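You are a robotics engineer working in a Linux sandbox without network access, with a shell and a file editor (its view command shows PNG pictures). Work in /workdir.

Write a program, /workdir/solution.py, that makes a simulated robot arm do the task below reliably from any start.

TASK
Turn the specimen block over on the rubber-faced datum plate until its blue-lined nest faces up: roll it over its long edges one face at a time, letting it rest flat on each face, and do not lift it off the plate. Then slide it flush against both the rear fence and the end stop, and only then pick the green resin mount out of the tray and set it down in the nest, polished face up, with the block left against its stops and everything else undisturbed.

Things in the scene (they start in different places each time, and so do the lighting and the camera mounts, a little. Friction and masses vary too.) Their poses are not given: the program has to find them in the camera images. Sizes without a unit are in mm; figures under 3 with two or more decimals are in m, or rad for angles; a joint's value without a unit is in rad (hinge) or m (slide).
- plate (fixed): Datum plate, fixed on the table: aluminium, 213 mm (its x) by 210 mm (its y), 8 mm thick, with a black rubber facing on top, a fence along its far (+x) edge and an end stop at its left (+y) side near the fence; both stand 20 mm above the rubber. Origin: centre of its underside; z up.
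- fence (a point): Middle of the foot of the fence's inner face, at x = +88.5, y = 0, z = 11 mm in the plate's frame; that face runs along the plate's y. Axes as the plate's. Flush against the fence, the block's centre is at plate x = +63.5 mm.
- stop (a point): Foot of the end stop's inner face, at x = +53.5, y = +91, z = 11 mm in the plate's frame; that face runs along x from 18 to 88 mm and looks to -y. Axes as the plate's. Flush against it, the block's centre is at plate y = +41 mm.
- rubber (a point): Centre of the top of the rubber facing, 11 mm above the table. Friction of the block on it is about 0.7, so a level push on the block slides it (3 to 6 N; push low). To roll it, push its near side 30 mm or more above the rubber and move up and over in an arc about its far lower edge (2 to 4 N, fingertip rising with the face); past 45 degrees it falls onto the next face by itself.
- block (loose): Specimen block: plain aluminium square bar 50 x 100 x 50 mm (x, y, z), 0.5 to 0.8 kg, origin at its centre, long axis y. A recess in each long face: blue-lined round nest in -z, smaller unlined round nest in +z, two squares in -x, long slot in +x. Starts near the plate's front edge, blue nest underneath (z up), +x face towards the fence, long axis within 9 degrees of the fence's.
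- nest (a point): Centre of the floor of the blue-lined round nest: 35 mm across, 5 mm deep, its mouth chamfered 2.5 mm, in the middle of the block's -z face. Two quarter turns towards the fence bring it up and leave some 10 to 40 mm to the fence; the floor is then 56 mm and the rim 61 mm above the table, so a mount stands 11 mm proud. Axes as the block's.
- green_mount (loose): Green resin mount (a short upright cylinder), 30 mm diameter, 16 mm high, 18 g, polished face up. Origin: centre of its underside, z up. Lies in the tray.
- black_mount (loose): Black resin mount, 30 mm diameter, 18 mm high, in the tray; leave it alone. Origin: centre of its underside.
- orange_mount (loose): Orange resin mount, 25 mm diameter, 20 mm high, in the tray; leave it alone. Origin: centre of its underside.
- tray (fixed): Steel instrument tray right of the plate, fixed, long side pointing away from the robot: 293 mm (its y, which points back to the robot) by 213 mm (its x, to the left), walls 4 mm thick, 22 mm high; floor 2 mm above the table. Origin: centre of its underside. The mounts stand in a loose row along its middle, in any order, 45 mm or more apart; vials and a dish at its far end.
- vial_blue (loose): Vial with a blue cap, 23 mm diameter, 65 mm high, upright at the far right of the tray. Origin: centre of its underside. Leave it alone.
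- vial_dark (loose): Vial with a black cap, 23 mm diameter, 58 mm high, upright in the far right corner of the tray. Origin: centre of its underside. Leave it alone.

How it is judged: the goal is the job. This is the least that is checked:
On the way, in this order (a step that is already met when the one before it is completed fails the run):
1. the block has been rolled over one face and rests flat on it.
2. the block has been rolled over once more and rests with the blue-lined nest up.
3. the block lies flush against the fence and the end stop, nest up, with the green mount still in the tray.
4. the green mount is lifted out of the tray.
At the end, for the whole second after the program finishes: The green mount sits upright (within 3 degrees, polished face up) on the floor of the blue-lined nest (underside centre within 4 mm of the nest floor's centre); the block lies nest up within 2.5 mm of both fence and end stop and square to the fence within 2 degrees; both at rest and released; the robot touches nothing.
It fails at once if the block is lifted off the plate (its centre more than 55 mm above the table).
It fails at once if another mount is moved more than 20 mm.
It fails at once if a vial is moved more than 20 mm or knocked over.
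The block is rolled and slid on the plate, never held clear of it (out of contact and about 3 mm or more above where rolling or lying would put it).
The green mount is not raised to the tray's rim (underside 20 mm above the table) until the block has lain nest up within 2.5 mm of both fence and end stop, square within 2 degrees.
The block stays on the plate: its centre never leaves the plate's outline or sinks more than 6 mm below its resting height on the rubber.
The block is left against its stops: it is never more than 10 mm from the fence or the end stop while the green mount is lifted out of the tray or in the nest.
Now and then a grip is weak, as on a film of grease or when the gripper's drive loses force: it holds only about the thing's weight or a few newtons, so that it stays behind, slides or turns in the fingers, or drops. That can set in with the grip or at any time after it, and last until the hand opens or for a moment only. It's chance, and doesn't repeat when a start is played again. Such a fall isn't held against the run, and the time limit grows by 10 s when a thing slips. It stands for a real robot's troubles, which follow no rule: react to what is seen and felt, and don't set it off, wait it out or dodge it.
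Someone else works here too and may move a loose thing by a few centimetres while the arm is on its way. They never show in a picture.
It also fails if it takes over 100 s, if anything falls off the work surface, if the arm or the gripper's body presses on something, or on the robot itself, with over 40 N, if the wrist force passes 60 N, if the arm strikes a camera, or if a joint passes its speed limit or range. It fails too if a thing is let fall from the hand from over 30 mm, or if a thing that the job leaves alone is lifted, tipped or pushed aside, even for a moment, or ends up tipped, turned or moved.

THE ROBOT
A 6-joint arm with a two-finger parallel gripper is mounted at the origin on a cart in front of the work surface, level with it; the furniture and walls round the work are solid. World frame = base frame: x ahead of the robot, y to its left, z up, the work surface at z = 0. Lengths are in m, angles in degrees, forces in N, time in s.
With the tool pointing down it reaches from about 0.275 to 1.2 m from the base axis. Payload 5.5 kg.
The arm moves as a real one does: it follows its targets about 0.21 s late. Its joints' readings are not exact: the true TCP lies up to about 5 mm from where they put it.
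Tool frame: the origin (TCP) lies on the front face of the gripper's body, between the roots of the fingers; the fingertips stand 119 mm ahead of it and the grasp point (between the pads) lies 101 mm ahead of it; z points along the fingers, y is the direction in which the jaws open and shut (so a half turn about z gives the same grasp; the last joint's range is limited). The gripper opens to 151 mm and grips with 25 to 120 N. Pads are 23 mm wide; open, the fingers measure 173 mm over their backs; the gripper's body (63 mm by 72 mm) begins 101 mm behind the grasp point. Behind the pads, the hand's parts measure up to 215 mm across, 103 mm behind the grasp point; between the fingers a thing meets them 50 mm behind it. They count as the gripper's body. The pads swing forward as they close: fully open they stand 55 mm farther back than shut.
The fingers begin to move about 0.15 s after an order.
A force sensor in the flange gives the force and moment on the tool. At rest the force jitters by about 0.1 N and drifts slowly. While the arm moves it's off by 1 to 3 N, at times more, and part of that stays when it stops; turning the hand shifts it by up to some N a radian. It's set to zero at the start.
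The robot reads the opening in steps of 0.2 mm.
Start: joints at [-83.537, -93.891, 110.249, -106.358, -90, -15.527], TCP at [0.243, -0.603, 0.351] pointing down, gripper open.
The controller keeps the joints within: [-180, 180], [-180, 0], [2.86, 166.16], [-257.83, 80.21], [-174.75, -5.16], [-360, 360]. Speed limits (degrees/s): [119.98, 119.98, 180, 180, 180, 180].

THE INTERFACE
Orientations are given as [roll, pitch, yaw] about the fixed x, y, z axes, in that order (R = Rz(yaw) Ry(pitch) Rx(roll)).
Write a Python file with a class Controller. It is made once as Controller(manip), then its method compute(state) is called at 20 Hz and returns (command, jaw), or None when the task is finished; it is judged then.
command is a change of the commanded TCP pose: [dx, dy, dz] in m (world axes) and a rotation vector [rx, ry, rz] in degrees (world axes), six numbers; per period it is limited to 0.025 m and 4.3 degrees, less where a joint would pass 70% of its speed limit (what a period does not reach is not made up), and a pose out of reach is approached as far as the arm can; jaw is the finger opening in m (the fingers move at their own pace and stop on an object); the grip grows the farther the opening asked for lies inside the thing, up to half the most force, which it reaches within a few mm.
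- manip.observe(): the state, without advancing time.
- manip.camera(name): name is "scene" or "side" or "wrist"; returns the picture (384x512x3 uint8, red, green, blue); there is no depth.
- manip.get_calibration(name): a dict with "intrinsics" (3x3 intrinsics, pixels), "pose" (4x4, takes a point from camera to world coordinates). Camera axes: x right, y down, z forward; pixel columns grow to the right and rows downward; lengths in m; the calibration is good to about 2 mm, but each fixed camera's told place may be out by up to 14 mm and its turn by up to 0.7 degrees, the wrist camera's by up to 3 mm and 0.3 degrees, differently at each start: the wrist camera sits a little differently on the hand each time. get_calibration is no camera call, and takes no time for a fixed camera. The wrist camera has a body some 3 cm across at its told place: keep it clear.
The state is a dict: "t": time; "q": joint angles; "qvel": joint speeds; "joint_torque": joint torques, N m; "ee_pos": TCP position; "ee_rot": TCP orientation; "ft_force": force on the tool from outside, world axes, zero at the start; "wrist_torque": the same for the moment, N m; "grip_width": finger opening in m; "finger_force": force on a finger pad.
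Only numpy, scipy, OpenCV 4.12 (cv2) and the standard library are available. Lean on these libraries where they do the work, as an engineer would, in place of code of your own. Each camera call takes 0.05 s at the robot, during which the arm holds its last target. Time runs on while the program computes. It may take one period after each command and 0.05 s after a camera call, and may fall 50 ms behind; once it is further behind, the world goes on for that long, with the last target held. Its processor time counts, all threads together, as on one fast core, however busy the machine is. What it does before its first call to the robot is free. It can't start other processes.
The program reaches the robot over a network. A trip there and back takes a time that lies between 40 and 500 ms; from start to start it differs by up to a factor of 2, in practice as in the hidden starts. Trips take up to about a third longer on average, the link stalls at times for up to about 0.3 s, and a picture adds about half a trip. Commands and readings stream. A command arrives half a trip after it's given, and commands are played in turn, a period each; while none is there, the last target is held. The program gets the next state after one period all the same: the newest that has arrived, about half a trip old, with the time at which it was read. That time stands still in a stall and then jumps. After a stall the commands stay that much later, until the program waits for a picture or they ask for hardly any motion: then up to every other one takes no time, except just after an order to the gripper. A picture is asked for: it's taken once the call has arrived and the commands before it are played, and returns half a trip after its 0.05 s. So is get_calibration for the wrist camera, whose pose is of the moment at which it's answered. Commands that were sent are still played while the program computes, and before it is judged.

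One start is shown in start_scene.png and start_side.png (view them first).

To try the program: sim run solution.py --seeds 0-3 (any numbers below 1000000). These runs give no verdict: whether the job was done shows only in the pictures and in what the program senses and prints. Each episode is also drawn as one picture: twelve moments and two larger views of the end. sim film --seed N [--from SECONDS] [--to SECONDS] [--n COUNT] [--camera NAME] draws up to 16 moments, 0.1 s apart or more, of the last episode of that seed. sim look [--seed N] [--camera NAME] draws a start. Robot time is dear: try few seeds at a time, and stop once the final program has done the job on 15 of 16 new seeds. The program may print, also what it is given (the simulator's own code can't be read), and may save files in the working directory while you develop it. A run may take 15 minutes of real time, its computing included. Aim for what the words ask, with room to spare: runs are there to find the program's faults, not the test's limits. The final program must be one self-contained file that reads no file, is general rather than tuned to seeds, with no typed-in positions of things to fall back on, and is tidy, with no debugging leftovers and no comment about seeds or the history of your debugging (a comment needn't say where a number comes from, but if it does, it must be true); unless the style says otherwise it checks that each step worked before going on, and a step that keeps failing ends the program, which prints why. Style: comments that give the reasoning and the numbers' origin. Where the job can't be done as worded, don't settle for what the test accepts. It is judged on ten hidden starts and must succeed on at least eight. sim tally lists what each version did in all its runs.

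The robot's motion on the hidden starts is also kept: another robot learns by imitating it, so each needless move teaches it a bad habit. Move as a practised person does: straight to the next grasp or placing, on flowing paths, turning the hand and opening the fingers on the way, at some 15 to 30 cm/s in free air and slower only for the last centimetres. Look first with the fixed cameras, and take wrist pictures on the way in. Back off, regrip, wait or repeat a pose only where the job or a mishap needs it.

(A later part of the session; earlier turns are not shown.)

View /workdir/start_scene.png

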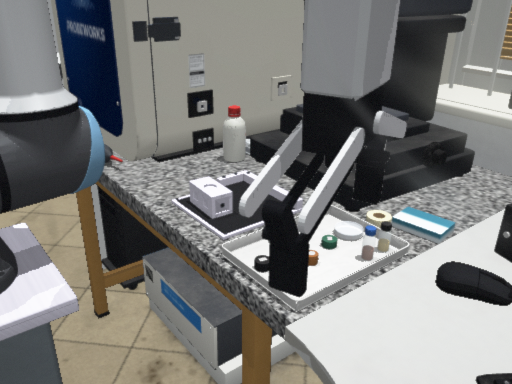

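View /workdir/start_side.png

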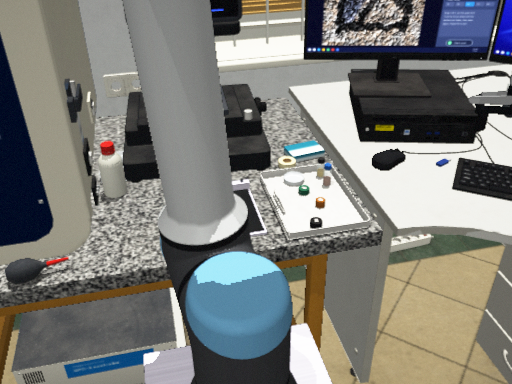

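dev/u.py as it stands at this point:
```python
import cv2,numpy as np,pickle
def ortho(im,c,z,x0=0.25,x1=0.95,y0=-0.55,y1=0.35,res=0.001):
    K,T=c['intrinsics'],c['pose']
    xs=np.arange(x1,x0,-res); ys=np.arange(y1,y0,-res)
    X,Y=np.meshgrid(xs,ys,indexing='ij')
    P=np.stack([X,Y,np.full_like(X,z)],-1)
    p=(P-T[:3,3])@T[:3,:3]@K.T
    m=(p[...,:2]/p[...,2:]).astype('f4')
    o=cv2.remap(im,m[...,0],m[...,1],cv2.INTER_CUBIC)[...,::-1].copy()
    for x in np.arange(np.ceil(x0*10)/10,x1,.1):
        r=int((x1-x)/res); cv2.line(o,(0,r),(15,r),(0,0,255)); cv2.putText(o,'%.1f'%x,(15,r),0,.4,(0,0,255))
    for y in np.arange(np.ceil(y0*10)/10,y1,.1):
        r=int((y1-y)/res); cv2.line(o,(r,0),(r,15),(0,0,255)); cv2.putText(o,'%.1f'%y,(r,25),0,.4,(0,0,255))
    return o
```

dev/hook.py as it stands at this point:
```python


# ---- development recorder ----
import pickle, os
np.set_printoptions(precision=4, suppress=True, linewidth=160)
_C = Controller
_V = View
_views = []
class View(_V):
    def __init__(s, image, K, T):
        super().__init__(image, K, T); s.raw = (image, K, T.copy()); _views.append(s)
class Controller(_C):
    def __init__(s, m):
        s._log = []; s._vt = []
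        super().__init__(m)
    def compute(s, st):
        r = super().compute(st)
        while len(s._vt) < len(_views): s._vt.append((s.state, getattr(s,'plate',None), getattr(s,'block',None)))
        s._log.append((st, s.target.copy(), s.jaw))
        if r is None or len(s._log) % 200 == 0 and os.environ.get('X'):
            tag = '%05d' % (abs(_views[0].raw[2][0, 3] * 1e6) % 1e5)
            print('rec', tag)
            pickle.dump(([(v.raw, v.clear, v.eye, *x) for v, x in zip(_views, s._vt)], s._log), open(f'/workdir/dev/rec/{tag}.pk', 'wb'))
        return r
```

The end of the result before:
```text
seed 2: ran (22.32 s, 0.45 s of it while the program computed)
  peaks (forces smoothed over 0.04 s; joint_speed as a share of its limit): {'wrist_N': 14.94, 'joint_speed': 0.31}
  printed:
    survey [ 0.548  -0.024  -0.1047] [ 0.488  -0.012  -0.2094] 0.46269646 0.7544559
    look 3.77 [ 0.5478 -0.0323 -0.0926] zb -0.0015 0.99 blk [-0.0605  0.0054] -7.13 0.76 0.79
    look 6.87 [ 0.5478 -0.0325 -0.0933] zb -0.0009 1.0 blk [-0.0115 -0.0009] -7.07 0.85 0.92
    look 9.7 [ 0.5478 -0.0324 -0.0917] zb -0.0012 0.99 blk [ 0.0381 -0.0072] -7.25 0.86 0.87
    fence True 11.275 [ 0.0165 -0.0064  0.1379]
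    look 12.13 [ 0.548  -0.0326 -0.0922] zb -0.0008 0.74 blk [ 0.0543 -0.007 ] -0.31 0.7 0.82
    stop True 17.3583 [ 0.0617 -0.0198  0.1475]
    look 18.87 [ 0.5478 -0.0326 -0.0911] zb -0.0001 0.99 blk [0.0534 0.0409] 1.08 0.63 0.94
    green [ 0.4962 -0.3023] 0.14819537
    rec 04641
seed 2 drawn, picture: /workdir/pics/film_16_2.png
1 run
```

```bash
cd /workdir/dev; cat > show.py <<'E'
import sys,pickle,cv2,numpy as np
import importlib.util
src=open('vis.py').read()+open('ctl.py').read(); exec(src)
np.set_printoptions(precision=1,suppress=True,linewidth=200)
def load(tag): return pickle.load(open(f'rec/{tag}.pk','rb'))
def sheet(tag,sel=None,f=2,crop=(0,300,130,430),out='a.png',cols=3,over=True):
    V,L=load(tag); o=[]
    for i,(raw,clear,eye,st,p,b) in enumerate(V):
        if sel and i not in sel: continue
        v=View(*raw); v.eye=eye
        im=cv2.resize(raw[0][...,::-1],None,fx=f,fy=f,interpolation=cv2.INTER_CUBIC)
        if over:
          for fn,q,c in ((plate_edges,p,(0,0,255)),(block_edges,b,(0,255,0))):
            for u in v.project(to_world(q,fn(to_local(q,v.eye))[:,:3])): cv2.circle(im,tuple(((u+.5)*f-.5).round().astype(int).clip(-9999,9999).tolist()),1,c,-1)
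          cs,_=cv2.findContours(cv2.resize(1-clear,None,fx=f,fy=f,interpolation=0),0,2); cv2.drawContours(im,cs,-1,(0,255,255))
        im=im[crop[0]*f:crop[1]*f,crop[2]*f:crop[3]*f].copy(); cv2.putText(im,'%d t=%.1f'%(i,st['t']),(5,20),0,.7,(0,0,255),2); o.append(im)
    while len(o)%cols: o.append(o[0]*0)
    cv2.imwrite(out,np.vstack([np.hstack(o[i:i+cols]) for i in range(0,len(o),cols)]))
def trace(tag,t0,t1,k=1):
    V,L=load(tag); p=V[-1][4]
    for st,tg,j in L[::k]:
        if t0<=st['t']<=t1: print('%.2f'%st['t'],to_local(p,tg[:3])*1e3,to_local(p,st['ee_pos'])*1e3,st['ft_force']@turn(p[2]),'%.1f %.1f'%(st['grip_width']*1e3,st['finger_force']))
E
python3 -c "
from show import *
sheet('04641',[1,2,3,4,5,7]); trace('04641',3.8,10,2);trace('04641',10,12); trace('04641',12,18,2)"
```

View /workdir/dev/a.png

View /workdir/pics/film_16_2.png

```text
3.91 [-106.6   19.9  202. ] [-106.6   20.4  203.3] [-0.1  0.9  0.2] 64.0 0.0
4.01 [-106.3   17.5  196.2] [-106.6   20.5  203.3] [0.3 1.1 0.5] 64.0 0.0
4.11 [-106.    14.   187.1] [-106.6   20.3  203. ] [-0.2  1.6  0.9] 64.0 0.0
4.21 [-105.8   11.9  177.6] [-106.4   19.5  201. ] [-0.5  2.   1.2] 64.0 0.0
4.31 [-105.7   11.5  167.6] [-106.1   17.4  196. ] [0.2 1.5 0.6] 64.0 0.0
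4.41 [-104.9   11.4  159. ] [-105.9   14.9  188.5] [-0.5  1.3  0.6] 64.0 0.0
4.51 [-101.3   11.   155.4] [-105.7   13.1  179.7] [-1.2  1.6  1. ] 64.0 0.0
4.61 [-96.6  10.4 157.2] [-105.4   12.1  170.5] [-0.1  0.5  0.4] 64.0 0.0
4.71 [-92.7   9.9 161.4] [-104.3   11.6  162.8] [-0.4  1.   0. ] 64.0 0.0
4.81 [-88.8   9.4 165.9] [-101.5   11.1  158.9] [-0.1  2.2 -1.2] 64.0 0.0
4.91 [-84.5   8.8 170.1] [-97.8  10.6 158.9] [-0.4  1.3 -0.8] 64.0 0.0
5.01 [-79.9   8.2 173.7] [-94.1  10.1 161.2] [-6.9  2.2  1.8] 64.0 3.4
5.11 [-74.8   7.6 176.9] [-90.4   9.7 164.6] [-7.   1.7  3. ] 64.0 3.7
5.21 [-69.5   6.9 179.6] [-86.1   9.1 168.5] [-8.9  2.2  6.3] 64.0 4.7
5.31 [-64.    6.2 181.8] [-81.4   8.5 172.3] [-6.8  3.1  5.3] 64.0 3.9
5.41 [-58.3   5.5 183.4] [-76.3   7.8 175.7] [-4.7  3.   4.1] 64.0 2.5
5.51 [-52.5   4.8 184.5] [-71.    7.1 178.5] [-3.3  1.7  1.8] 64.0 1.3
5.61 [-47.4   4.1 185. ] [-65.6   6.4 180.9] [-1.4  1.8  0.5] 64.0 0.6
5.71 [-45.2   3.9 185.2] [-59.9   5.7 182.7] [-0.2  1.2  0.9] 64.0 0.4
5.81 [-45.    3.8 185.2] [-54.3   5.  183.9] [-0.3  1.5  0. ] 64.0 0.1
5.91 [-45.    3.8 185.2] [-49.7   4.4 184.7] [0.2 1.3 0.3] 64.0 0.0
6.01 [-45.2   3.9 185.2] [-47.    4.1 185. ] [-0.3  1.5  0.1] 64.0 0.0
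6.11 [-47.4   4.1 184.9] [-45.9   3.9 185.1] [-0.3  1.6 -0.2] 64.0 0.0
6.21 [-52.1   4.7 184.3] [-45.4   3.9 185.2] [-0.1  1.5  0. ] 64.0 0.0
6.31 [-55.5   5.2 183.9] [-45.8   3.9 185.1] [-0.   1.6 -0.2] 64.0 0.0
6.41 [-56.1   5.2 183.8] [-47.9   4.2 184.9] [ 0.1  1.1 -0.3] 64.0 0.0
6.51 [-56.1   5.2 183.8] [-51.2   4.6 184.5] [-0.4  1.2  0.2] 64.0 0.0
6.61 [-56.1   5.2 183.8] [-53.8   5.  184.1] [-0.3  1.2 -0.7] 64.0 0.0
6.71 [-56.1   5.2 183.6] [-55.2   5.1 184. ] [ 0.4  1.3 -0.4] 64.0 0.0
7.04 [-56.2   5.2 179.9] [-56.1   5.2 183.9] [ 0.3  0.9 -0.2] 64.0 0.0
7.14 [-56.3   5.1 171.4] [-56.1   5.2 183.8] [0.6 1.6 0.4] 64.0 0.0
7.24 [-56.1   5.  162. ] [-56.    5.2 182.7] [0.  1.1 0.9] 64.0 0.0
7.34 [-53.6   4.6 156.5] [-56.    5.2 178.8] [-1.1  1.6  0.3] 64.0 0.0
7.44 [-48.9   4.  156.8] [-56.1   5.1 172.2] [-0.3  0.9  0.6] 64.0 0.0
7.54 [-44.8   3.5 160.5] [-55.5   5.  164.9] [-0.6  1.4 -0.4] 64.0 0.0
7.64 [-41.    3.  165.1] [-53.3   4.7 160. ] [-0.2  1.4 -0.5] 64.0 0.0
7.74 [-36.8   2.5 169.3] [-49.9   4.2 159. ] [-0.5  1.3 -0.8] 64.0 0.0
7.84 [-32.3   1.9 173.2] [-46.1   3.7 160.9] [-0.8  0.6 -1.2] 64.0 1.0
7.94 [-27.4   1.3 176.5] [-42.6   3.3 164. ] [-7.4  1.6  2.9] 64.0 3.5
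8.04 [-22.1   0.7 179.4] [-38.4   2.7 167.8] [-8.8  2.8  6.2] 64.0 4.6
8.14 [-16.7  -0.  181.7] [-33.8   2.1 171.7] [-7.5  2.2  6.5] 64.0 4.1
8.24 [-11.   -0.8 183.5] [-28.8   1.5 175.2] [-5.2  2.2  4.4] 64.0 2.9
8.34 [ -5.2  -1.5 184.8] [-23.6   0.8 178.3] [-3.2  1.7  2.7] 64.0 1.7
8.44 [  0.3  -2.2 185.5] [-18.2   0.1 180.7] [-0.8  0.8  0.6] 64.0 0.7
8.54 [  3.5  -2.6 185.7] [-12.6  -0.6 182.6] [-0.8  1.6  0.3] 64.0 0.4
8.64 [  4.1  -2.7 185.8] [ -6.9  -1.3 184.1] [0.2 0.5 0.1] 64.0 0.1
8.74 [  4.1  -2.7 185.8] [ -1.9  -1.9 185.1] [ 0.5  1.5 -0.7] 64.0 0.0
8.84 [  3.9  -2.6 185.7] [  1.4  -2.3 185.5] [-0.   1.2  0.6] 64.0 0.0
8.94 [  1.8  -2.4 185.5] [  3.   -2.5 185.6] [-0.1  1.4 -0.2] 64.0 0.0
9.04 [ -3.   -1.8 184.9] [  3.6  -2.6 185.7] [ 0.2  1.1 -0.1] 64.0 0.0
9.14 [ -6.3  -1.3 184.5] [  3.3  -2.6 185.7] [ 0.4  1.  -0.2] 64.0 0.0
9.24 [ -7.   -1.3 184.4] [  1.2  -2.3 185.4] [ 0.4  1.5 -0.6] 64.0 0.0
9.34 [ -7.   -1.3 184.4] [ -2.   -1.9 185. ] [0.1 1.7 0.3] 64.0 0.0
9.44 [ -7.   -1.3 184.4] [ -4.7  -1.5 184.7] [0.1 1.3 0.1] 64.0 0.0
9.54 [ -7.   -1.3 184.1] [ -6.1  -1.4 184.5] [-0.2  0.9 -0.3] 64.0 0.0
9.88 [ -7.   -1.3 180.5] [ -7.   -1.3 184.4] [-0.1  1.  -0.1] 64.0 0.0
9.97 [ -7.   -1.3 171.9] [ -7.   -1.3 184.3] [0.4 0.9 0.4] 64.0 0.0
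10.03 [ -7.   -1.3 166.9] [ -7.   -1.3 184. ] [-0.2  1.9  0.8] 64.0 0.0
10.07 [ -7.   -1.3 161.9] [ -6.9  -1.3 183.2] [-0.   1.1  0.5] 64.0 0.0
10.12 [ -7.   -1.3 156.9] [ -6.9  -1.3 181.6] [0.2 0.9 1. ] 64.0 0.0
10.18 [ -7.   -1.3 151.9] [ -6.8  -1.3 179.2] [-0.1  1.7  0.9] 64.0 0.0
10.22 [ -6.9  -1.3 147.1] [ -6.8  -1.3 175.9] [0.  1.  0.6] 64.0 0.0
10.28 [ -6.6  -1.4 143. ] [ -6.8  -1.3 172. ] [0.1 1.3 0.1] 64.0 0.0
10.32 [ -5.7  -1.5 140.2] [ -6.8  -1.3 167.8] [ 0.5  0.9 -0.1] 64.0 0.0
10.38 [ -4.4  -1.8 138.7] [ -6.8  -1.3 163.2] [-0.8  1.2  0.6] 64.0 0.0
10.43 [ -2.6  -2.2 138.2] [ -6.8  -1.3 158.6] [-0.4  1.2  0. ] 64.0 0.0
10.47 [ -0.7  -2.6 138.2] [ -6.8  -1.3 154.2] [-0.6  1.2 -0.7] 64.0 0.0
10.53 [  1.3  -3.  138.2] [ -6.6  -1.3 150. ] [-0.3  1.7 -0.6] 64.0 0.0
10.57 [  3.3  -3.4 138.2] [ -6.2  -1.4 146.5] [-0.1  1.6 -0.8] 64.0 0.0
10.62 [  5.2  -3.8 138.2] [ -5.4  -1.6 143.8] [-0.1  1.7 -0.6] 64.0 0.0
10.68 [  7.2  -4.2 138.2] [ -4.3  -1.8 141.8] [ 0.2  2.2 -0.5] 64.0 0.0
10.72 [  9.1  -4.6 138.2] [ -2.9  -2.1 140.5] [-0.2  2.1 -0.3] 64.0 0.0
10.78 [ 11.1  -5.  138.2] [ -1.3  -2.4 139.6] [-0.2  1.7 -0. ] 64.0 0.0
10.82 [ 13.1  -5.4 138.2] [  0.5  -2.8 139.1] [-0.5  1.1 -0.1] 64.0 0.0
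10.88 [ 15.   -5.8 138.2] [  2.3  -3.2 138.7] [-9.5  1.9  5.9] 64.0 3.8
10.93 [ 16.9  -6.2 138.2] [  3.9  -3.6 138.4] [-6.3 -0.1  4.1] 64.0 2.9
10.97 [ 18.6  -6.5 138.2] [  5.7  -4.  138.2] [-5.8  0.2  3.9] 64.0 2.8
11.03 [ 19.9  -6.8 138.2] [  7.6  -4.4 138.1] [-10.3   1.3   7.7] 64.0 4.8
11.07 [ 20.7  -6.9 138.2] [  9.4  -4.7 138. ] [-9.8  1.8  7.8] 64.0 4.8
11.12 [ 21.   -7.  138.2] [ 11.3  -5.1 137.9] [-11.8   2.1   9.9] 64.0 5.6
11.18 [ 21.   -7.  138.2] [ 13.2  -5.5 137.9] [-11.6   2.1   9.5] 64.0 5.6
11.22 [ 21.   -7.  138.2] [ 14.9  -5.8 137.9] [-11.    1.7   9.6] 64.0 5.5
11.28 [ 20.9  -7.  138.2] [ 16.5  -6.2 137.9] [-11.4   2.7  10.1] 64.0 5.5
11.32 [ 20.2  -7.  138.2] [ 17.7  -6.4 137.9] [-11.2   1.6   8.8] 64.0 5.3
11.38 [ 18.7  -7.  138.2] [ 18.6  -6.6 137.9] [-10.7   1.5   8.1] 64.0 5.0
11.43 [ 16.4  -7.  138.2] [ 19.3  -6.7 137.9] [-10.9   1.9   8.8] 64.0 5.2
11.47 [ 13.6  -7.  138.2] [ 19.6  -6.8 137.9] [-12.    1.6  10. ] 64.0 5.6
11.53 [ 11.2  -7.  138.2] [ 19.8  -6.9 137.9] [-10.3   2.2   7.9] 64.0 5.0
11.57 [  9.6  -7.  138.2] [ 19.6  -7.  137.9] [-3.1  1.3  0.8] 64.0 1.5
11.62 [  8.8  -7.  138.2] [ 19.1  -7.  138.1] [ 0.7  1.8 -0.2] 64.0 0.0
11.68 [  8.5  -7.  138.2] [ 18.   -7.  138.2] [-0.5  1.  -0. ] 64.0 0.0
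11.72 [  8.5  -7.  138.2] [ 16.3  -7.  138.2] [0.2 1.6 0.5] 64.0 0.0
11.78 [  8.5  -7.  138.2] [ 14.5  -7.  138.2] [0.  1.8 0.4] 64.0 0.0
11.82 [  8.5  -7.  138.2] [ 12.8  -7.  138.2] [-0.3  1.2  0.3] 64.0 0.0
11.88 [  8.5  -7.  138.2] [ 11.4  -7.  138.2] [0.1 1.6 0.3] 64.0 0.0
11.93 [  8.5  -7.  138.2] [ 10.4  -7.  138.2] [-0.1  1.4  0.3] 64.0 0.0
11.97 [  8.5  -7.3 138.2] [  9.7  -7.  138.2] [0.3 1.6 0.4] 64.0 0.0
12.31 [  8.5 -10.9 138.6] [  8.5  -7.  138.2] [ 0.3  1.4 -0.3] 64.0 0.0
12.41 [  8.5 -19.4 139.7] [  8.5  -7.1 138.2] [-0.2  1.9 -0.2] 64.0 0.0
12.51 [  8.5 -29.3 140.9] [  8.5  -8.1 138.3] [ 0.3  1.8 -0.2] 52.5 0.0
12.61 [  8.5 -39.3 142.2] [  8.5 -11.9 138.7] [-0.3  1.6 -0.6] 36.4 0.0
12.71 [  8.5 -49.2 143.4] [  8.5 -18.7 139.6] [-0.   1.8  0.5] 20.3 0.0
12.81 [  8.5 -59.1 144.6] [  8.6 -27.3 140.7] [-0.4  2.2  0.7] 4.4 0.0
12.91 [  8.5 -69.  145.9] [  8.6 -36.7 141.8] [-0.3  2.1 -0.3] 0.0 0.0
13.01 [ 10.6 -76.8 146.8] [  8.6 -46.4 143.1] [-0.1  2.2 -0.4] 0.0 0.0
13.11 [ 17.6 -79.8 147.2] [  8.6 -56.2 144.3] [0.4 1.7 0.2] 0.0 0.0
13.21 [ 27.4 -80.  147.2] [  9.1 -65.6 145.4] [-0.5  1.2 -0.4] 0.0 0.0
13.31 [ 37.4 -80.  147.2] [ 11.8 -72.8 146.4] [-1.   1.8 -0.2] 0.0 0.0
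13.41 [ 47.4 -80.  147.2] [ 17.6 -76.9 146.8] [-1.   1.1 -0.5] 0.0 0.0
13.51 [ 56.3 -79.6 147.2] [ 25.7 -78.8 147.2] [-0.6  1.9  0.3] 0.0 0.0
13.61 [ 60.8 -77.4 147.2] [ 34.9 -79.6 147.3] [-0.7  0.8 -0.1] 0.0 0.0
13.71 [ 61.5 -73.7 147.2] [ 44.4 -79.8 147.3] [-0.9  1.  -0.2] 0.0 0.0
13.81 [ 61.5 -69.7 147.2] [ 52.5 -79.3 147.4] [-0.1  1.2  0.5] 0.0 0.0
13.91 [ 61.5 -65.7 147.2] [ 57.5 -77.3 147.3] [-0.1  1.3 -0. ] 0.0 0.0
14.01 [ 61.5 -61.7 147.2] [ 59.9 -74.3 147.3] [-0.7  0.8 -0.2] 0.0 0.0
14.11 [ 61.5 -57.7 147.2] [ 60.8 -70.6 147.2] [0.6 1.4 0.1] 0.0 0.0
14.21 [ 61.5 -53.7 147.2] [ 61.3 -67.  147.3] [-0.4 -2.6  0. ] -0.0 1.9
14.31 [ 61.5 -49.7 147.2] [ 61.5 -63.1 147.3] [ 0.4 -2.4 -0.9] -0.0 1.7
14.41 [ 61.5 -45.7 147.2] [ 61.5 -59.2 147.3] [ 0.3 -3.1 -0.4] -0.0 1.7
14.51 [ 61.5 -41.7 147.2] [ 61.6 -55.2 147.3] [-0.1 -3.  -0.8] -0.0 1.7
14.61 [ 61.5 -37.7 147.2] [ 61.6 -51.2 147.3] [ 0.1 -2.6 -0.3] -0.0 1.8
14.71 [ 61.5 -33.7 147.2] [ 61.6 -47.2 147.3] [ 0.2 -2.5 -0.7] -0.0 1.8
14.81 [ 61.5 -29.7 147.2] [ 61.6 -43.2 147.3] [-0.3 -2.9 -0.8] -0.0 1.8
14.91 [ 61.5 -26.8 147.2] [ 61.6 -39.2 147.3] [-0.5 -2.9 -0.4] -0.0 1.8
15.01 [ 61.5 -25.9 147.2] [ 61.6 -35.2 147.3] [-0.4 -2.9 -0.2] -0.0 1.8
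15.11 [ 61.5 -25.8 147.2] [ 61.6 -31.5 147.3] [-1.  -2.4 -0.5] -0.0 1.8
15.21 [ 61.5 -25.8 147.2] [ 61.6 -28.7 147.3] [ 0.  -2.2 -0.6] -0.0 1.8
15.31 [ 61.5 -25.6 147.2] [ 61.6 -27.2 147.3] [ 0.1 -2.6 -0.3] -0.0 1.8
15.41 [ 61.5 -25.2 147.2] [ 61.6 -26.6 147.3] [ 0.1 -2.9 -0.1] -0.0 1.8
15.51 [ 61.5 -24.8 147.2] [ 61.6 -26.3 147.3] [-0.3 -2.5 -0. ] -0.0 1.8
15.61 [ 61.5 -24.4 147.2] [ 61.6 -26.  147.3] [-0.3 -2.7  0. ] -0.0 1.8
15.71 [ 61.5 -24.  147.2] [ 61.6 -25.6 147.3] [ 0.1 -2.9 -0.4] -0.0 1.8
15.81 [ 61.5 -23.6 147.2] [ 61.6 -25.3 147.3] [ 0.  -2.7 -0.6] -0.0 1.8
15.91 [ 61.5 -23.2 147.2] [ 61.6 -24.9 147.3] [-0.1 -2.5 -0.2] -0.0 1.8
16.01 [ 61.5 -22.8 147.2] [ 61.6 -24.5 147.3] [-0.2 -2.9 -0.1] -0.0 1.8
16.11 [ 61.5 -22.4 147.2] [ 61.6 -24.1 147.3] [-0.6 -3.   0.1] -0.0 1.8
16.21 [ 61.5 -22.  147.2] [ 61.6 -23.7 147.3] [ 0.1 -2.9 -0.3] -0.0 1.8
16.31 [ 61.5 -21.6 147.2] [ 61.6 -23.3 147.3] [-0.1 -2.8  0.1] -0.0 1.8
16.41 [ 61.5 -21.2 147.2] [ 61.6 -22.9 147.3] [-0.  -2.9 -0.4] -0.0 1.8
16.51 [ 61.5 -20.8 147.2] [ 61.6 -22.5 147.3] [ 0.1 -3.  -0.2] -0.0 1.8
16.61 [ 61.5 -20.4 147.2] [ 61.6 -22.1 147.3] [-0.2 -2.5 -0.6] -0.0 1.8
16.71 [ 61.5 -20.  147.2] [ 61.6 -21.7 147.3] [-0.1 -3.  -0.4] -0.0 1.8
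16.81 [ 61.5 -19.6 147.2] [ 61.6 -21.3 147.3] [ 0.2 -3.2 -0.6] -0.0 1.8
16.91 [ 61.5 -19.2 147.2] [ 61.6 -20.9 147.3] [ 0.1 -3.2 -0. ] -0.0 1.8
17.01 [ 61.5 -18.8 147.2] [ 61.6 -20.5 147.3] [-0.1 -2.9 -0.6] -0.0 1.8
17.11 [ 61.5 -18.4 147.2] [ 61.6 -20.2 147.3] [-0.6 -5.  -0.4] -0.0 2.7
17.21 [ 61.5 -18.2 147.2] [ 61.6 -19.9 147.4] [-1.4 -7.2  0.4] -0.0 3.9
17.31 [ 61.5 -18.  147.2] [ 61.6 -19.7 147.5] [-1.8 -9.6  1.2] -0.0 5.2
17.41 [ 61.5 -18.9 147.2] [ 61.7 -19.5 147.5] [ -2.8 -11.4   1.8] -0.0 6.2
17.51 [ 61.5 -22.7 147.2] [ 61.7 -19.4 147.6] [ -2.7 -13.3   2.3] -0.0 7.0
17.61 [ 61.5 -28.3 147.9] [ 61.7 -19.5 147.6] [ -2.8 -12.2   2.1] -0.0 6.5
17.71 [ 61.5 -32.6 152.5] [ 61.6 -20.3 147.4] [-0.3 -3.7 -1.3] -0.0 1.9
17.81 [ 61.5 -35.4 161.3] [ 61.5 -22.9 147.4] [-0.3  2.1 -0.1] -0.0 0.0
17.91 [ 61.5 -37.8 171. ] [ 61.4 -27.  148.8] [-0.5  1.4 -0.1] 0.0 0.0
```

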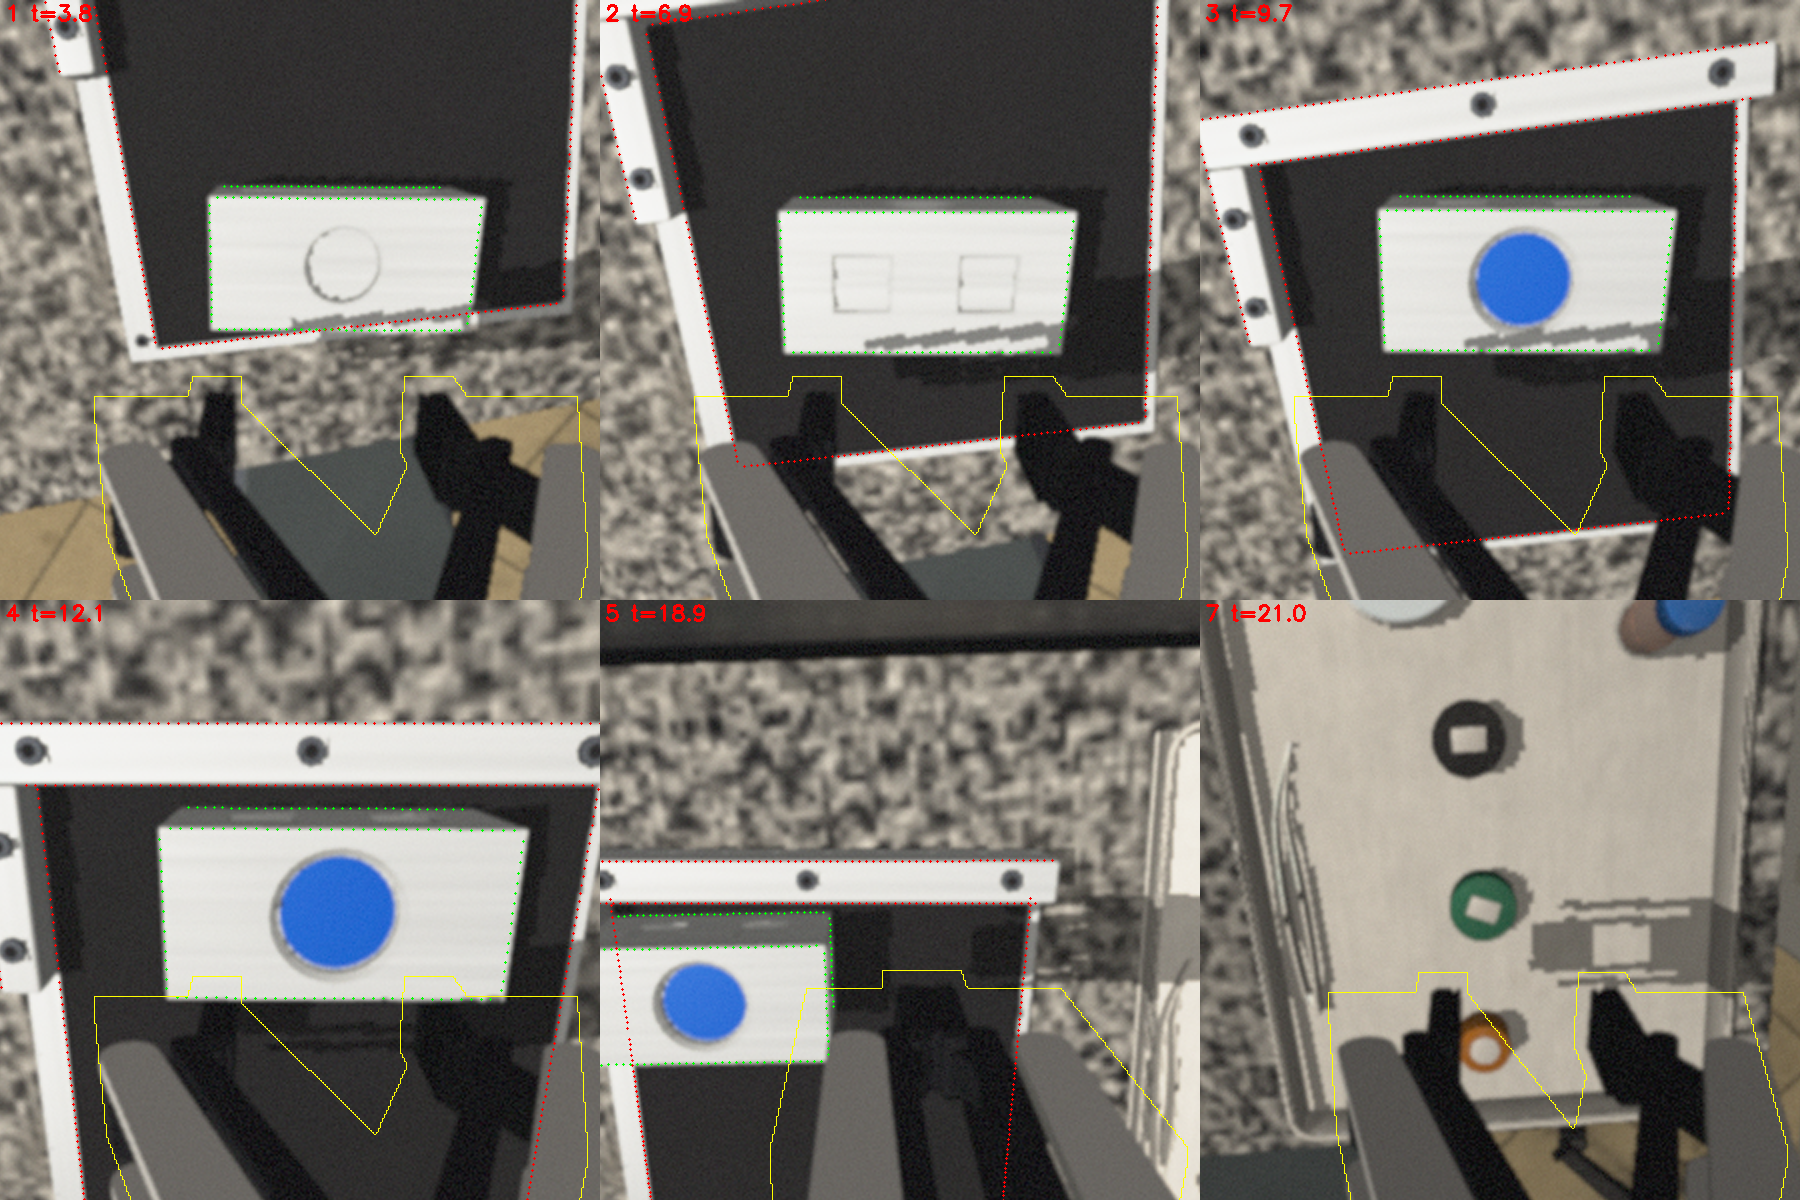

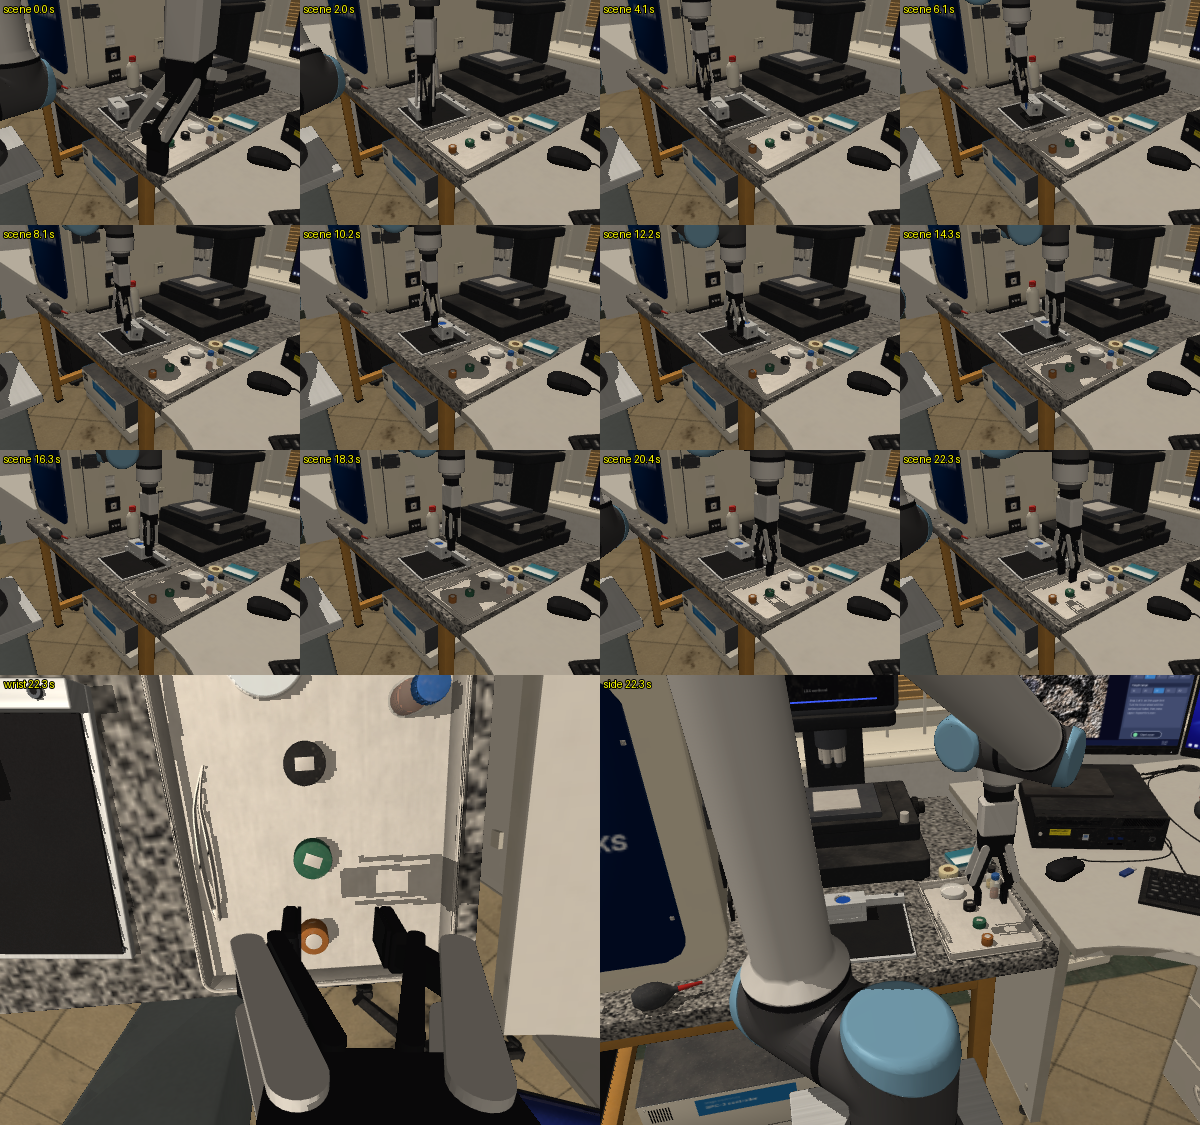

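```bash
cd /workdir/dev; python3 -c "
from u import *
import glob
ims=[ortho(*pickle.load(open(f,'rb'))['side'],.012,.36,.76,-.45,-.15,.000667) for f in sorted(glob.glob('s_*'))]
cv2.imwrite('a.png',np.vstack([np.hstack(ims[i:i+4]) for i in (0,4,8)]))
from show import *
V,L=load('04641')
print(V[7][0][0][140:165:3,258:285:3].reshape(-1,3)[::5]); 
im=V[6][0][0]; cv2.imwrite('b.png',cv2.resize(im[150:330,190:450,::-1],None,fx=5,fy=5,interpolation=cv2.INTER_CUBIC))
"
```

View /workdir/dev/a.png

View /workdir/dev/b.png

```text
[[155 152 140]
 [ 58  99  70]
 [ 54 105  77]
 [ 50  93  71]
 [ 53 103  77]
 [ 55  98  74]
 [188 180 168]
 [ 46  89  66]
 [190 183 169]
 [ 53  99  76]
 [180 173 161]
 [ 50  94  69]
 [171 165 153]
 [ 52  94  71]
 [ 52  89  69]
 [ 56  96  72]
 [ 59  93  72]]
```

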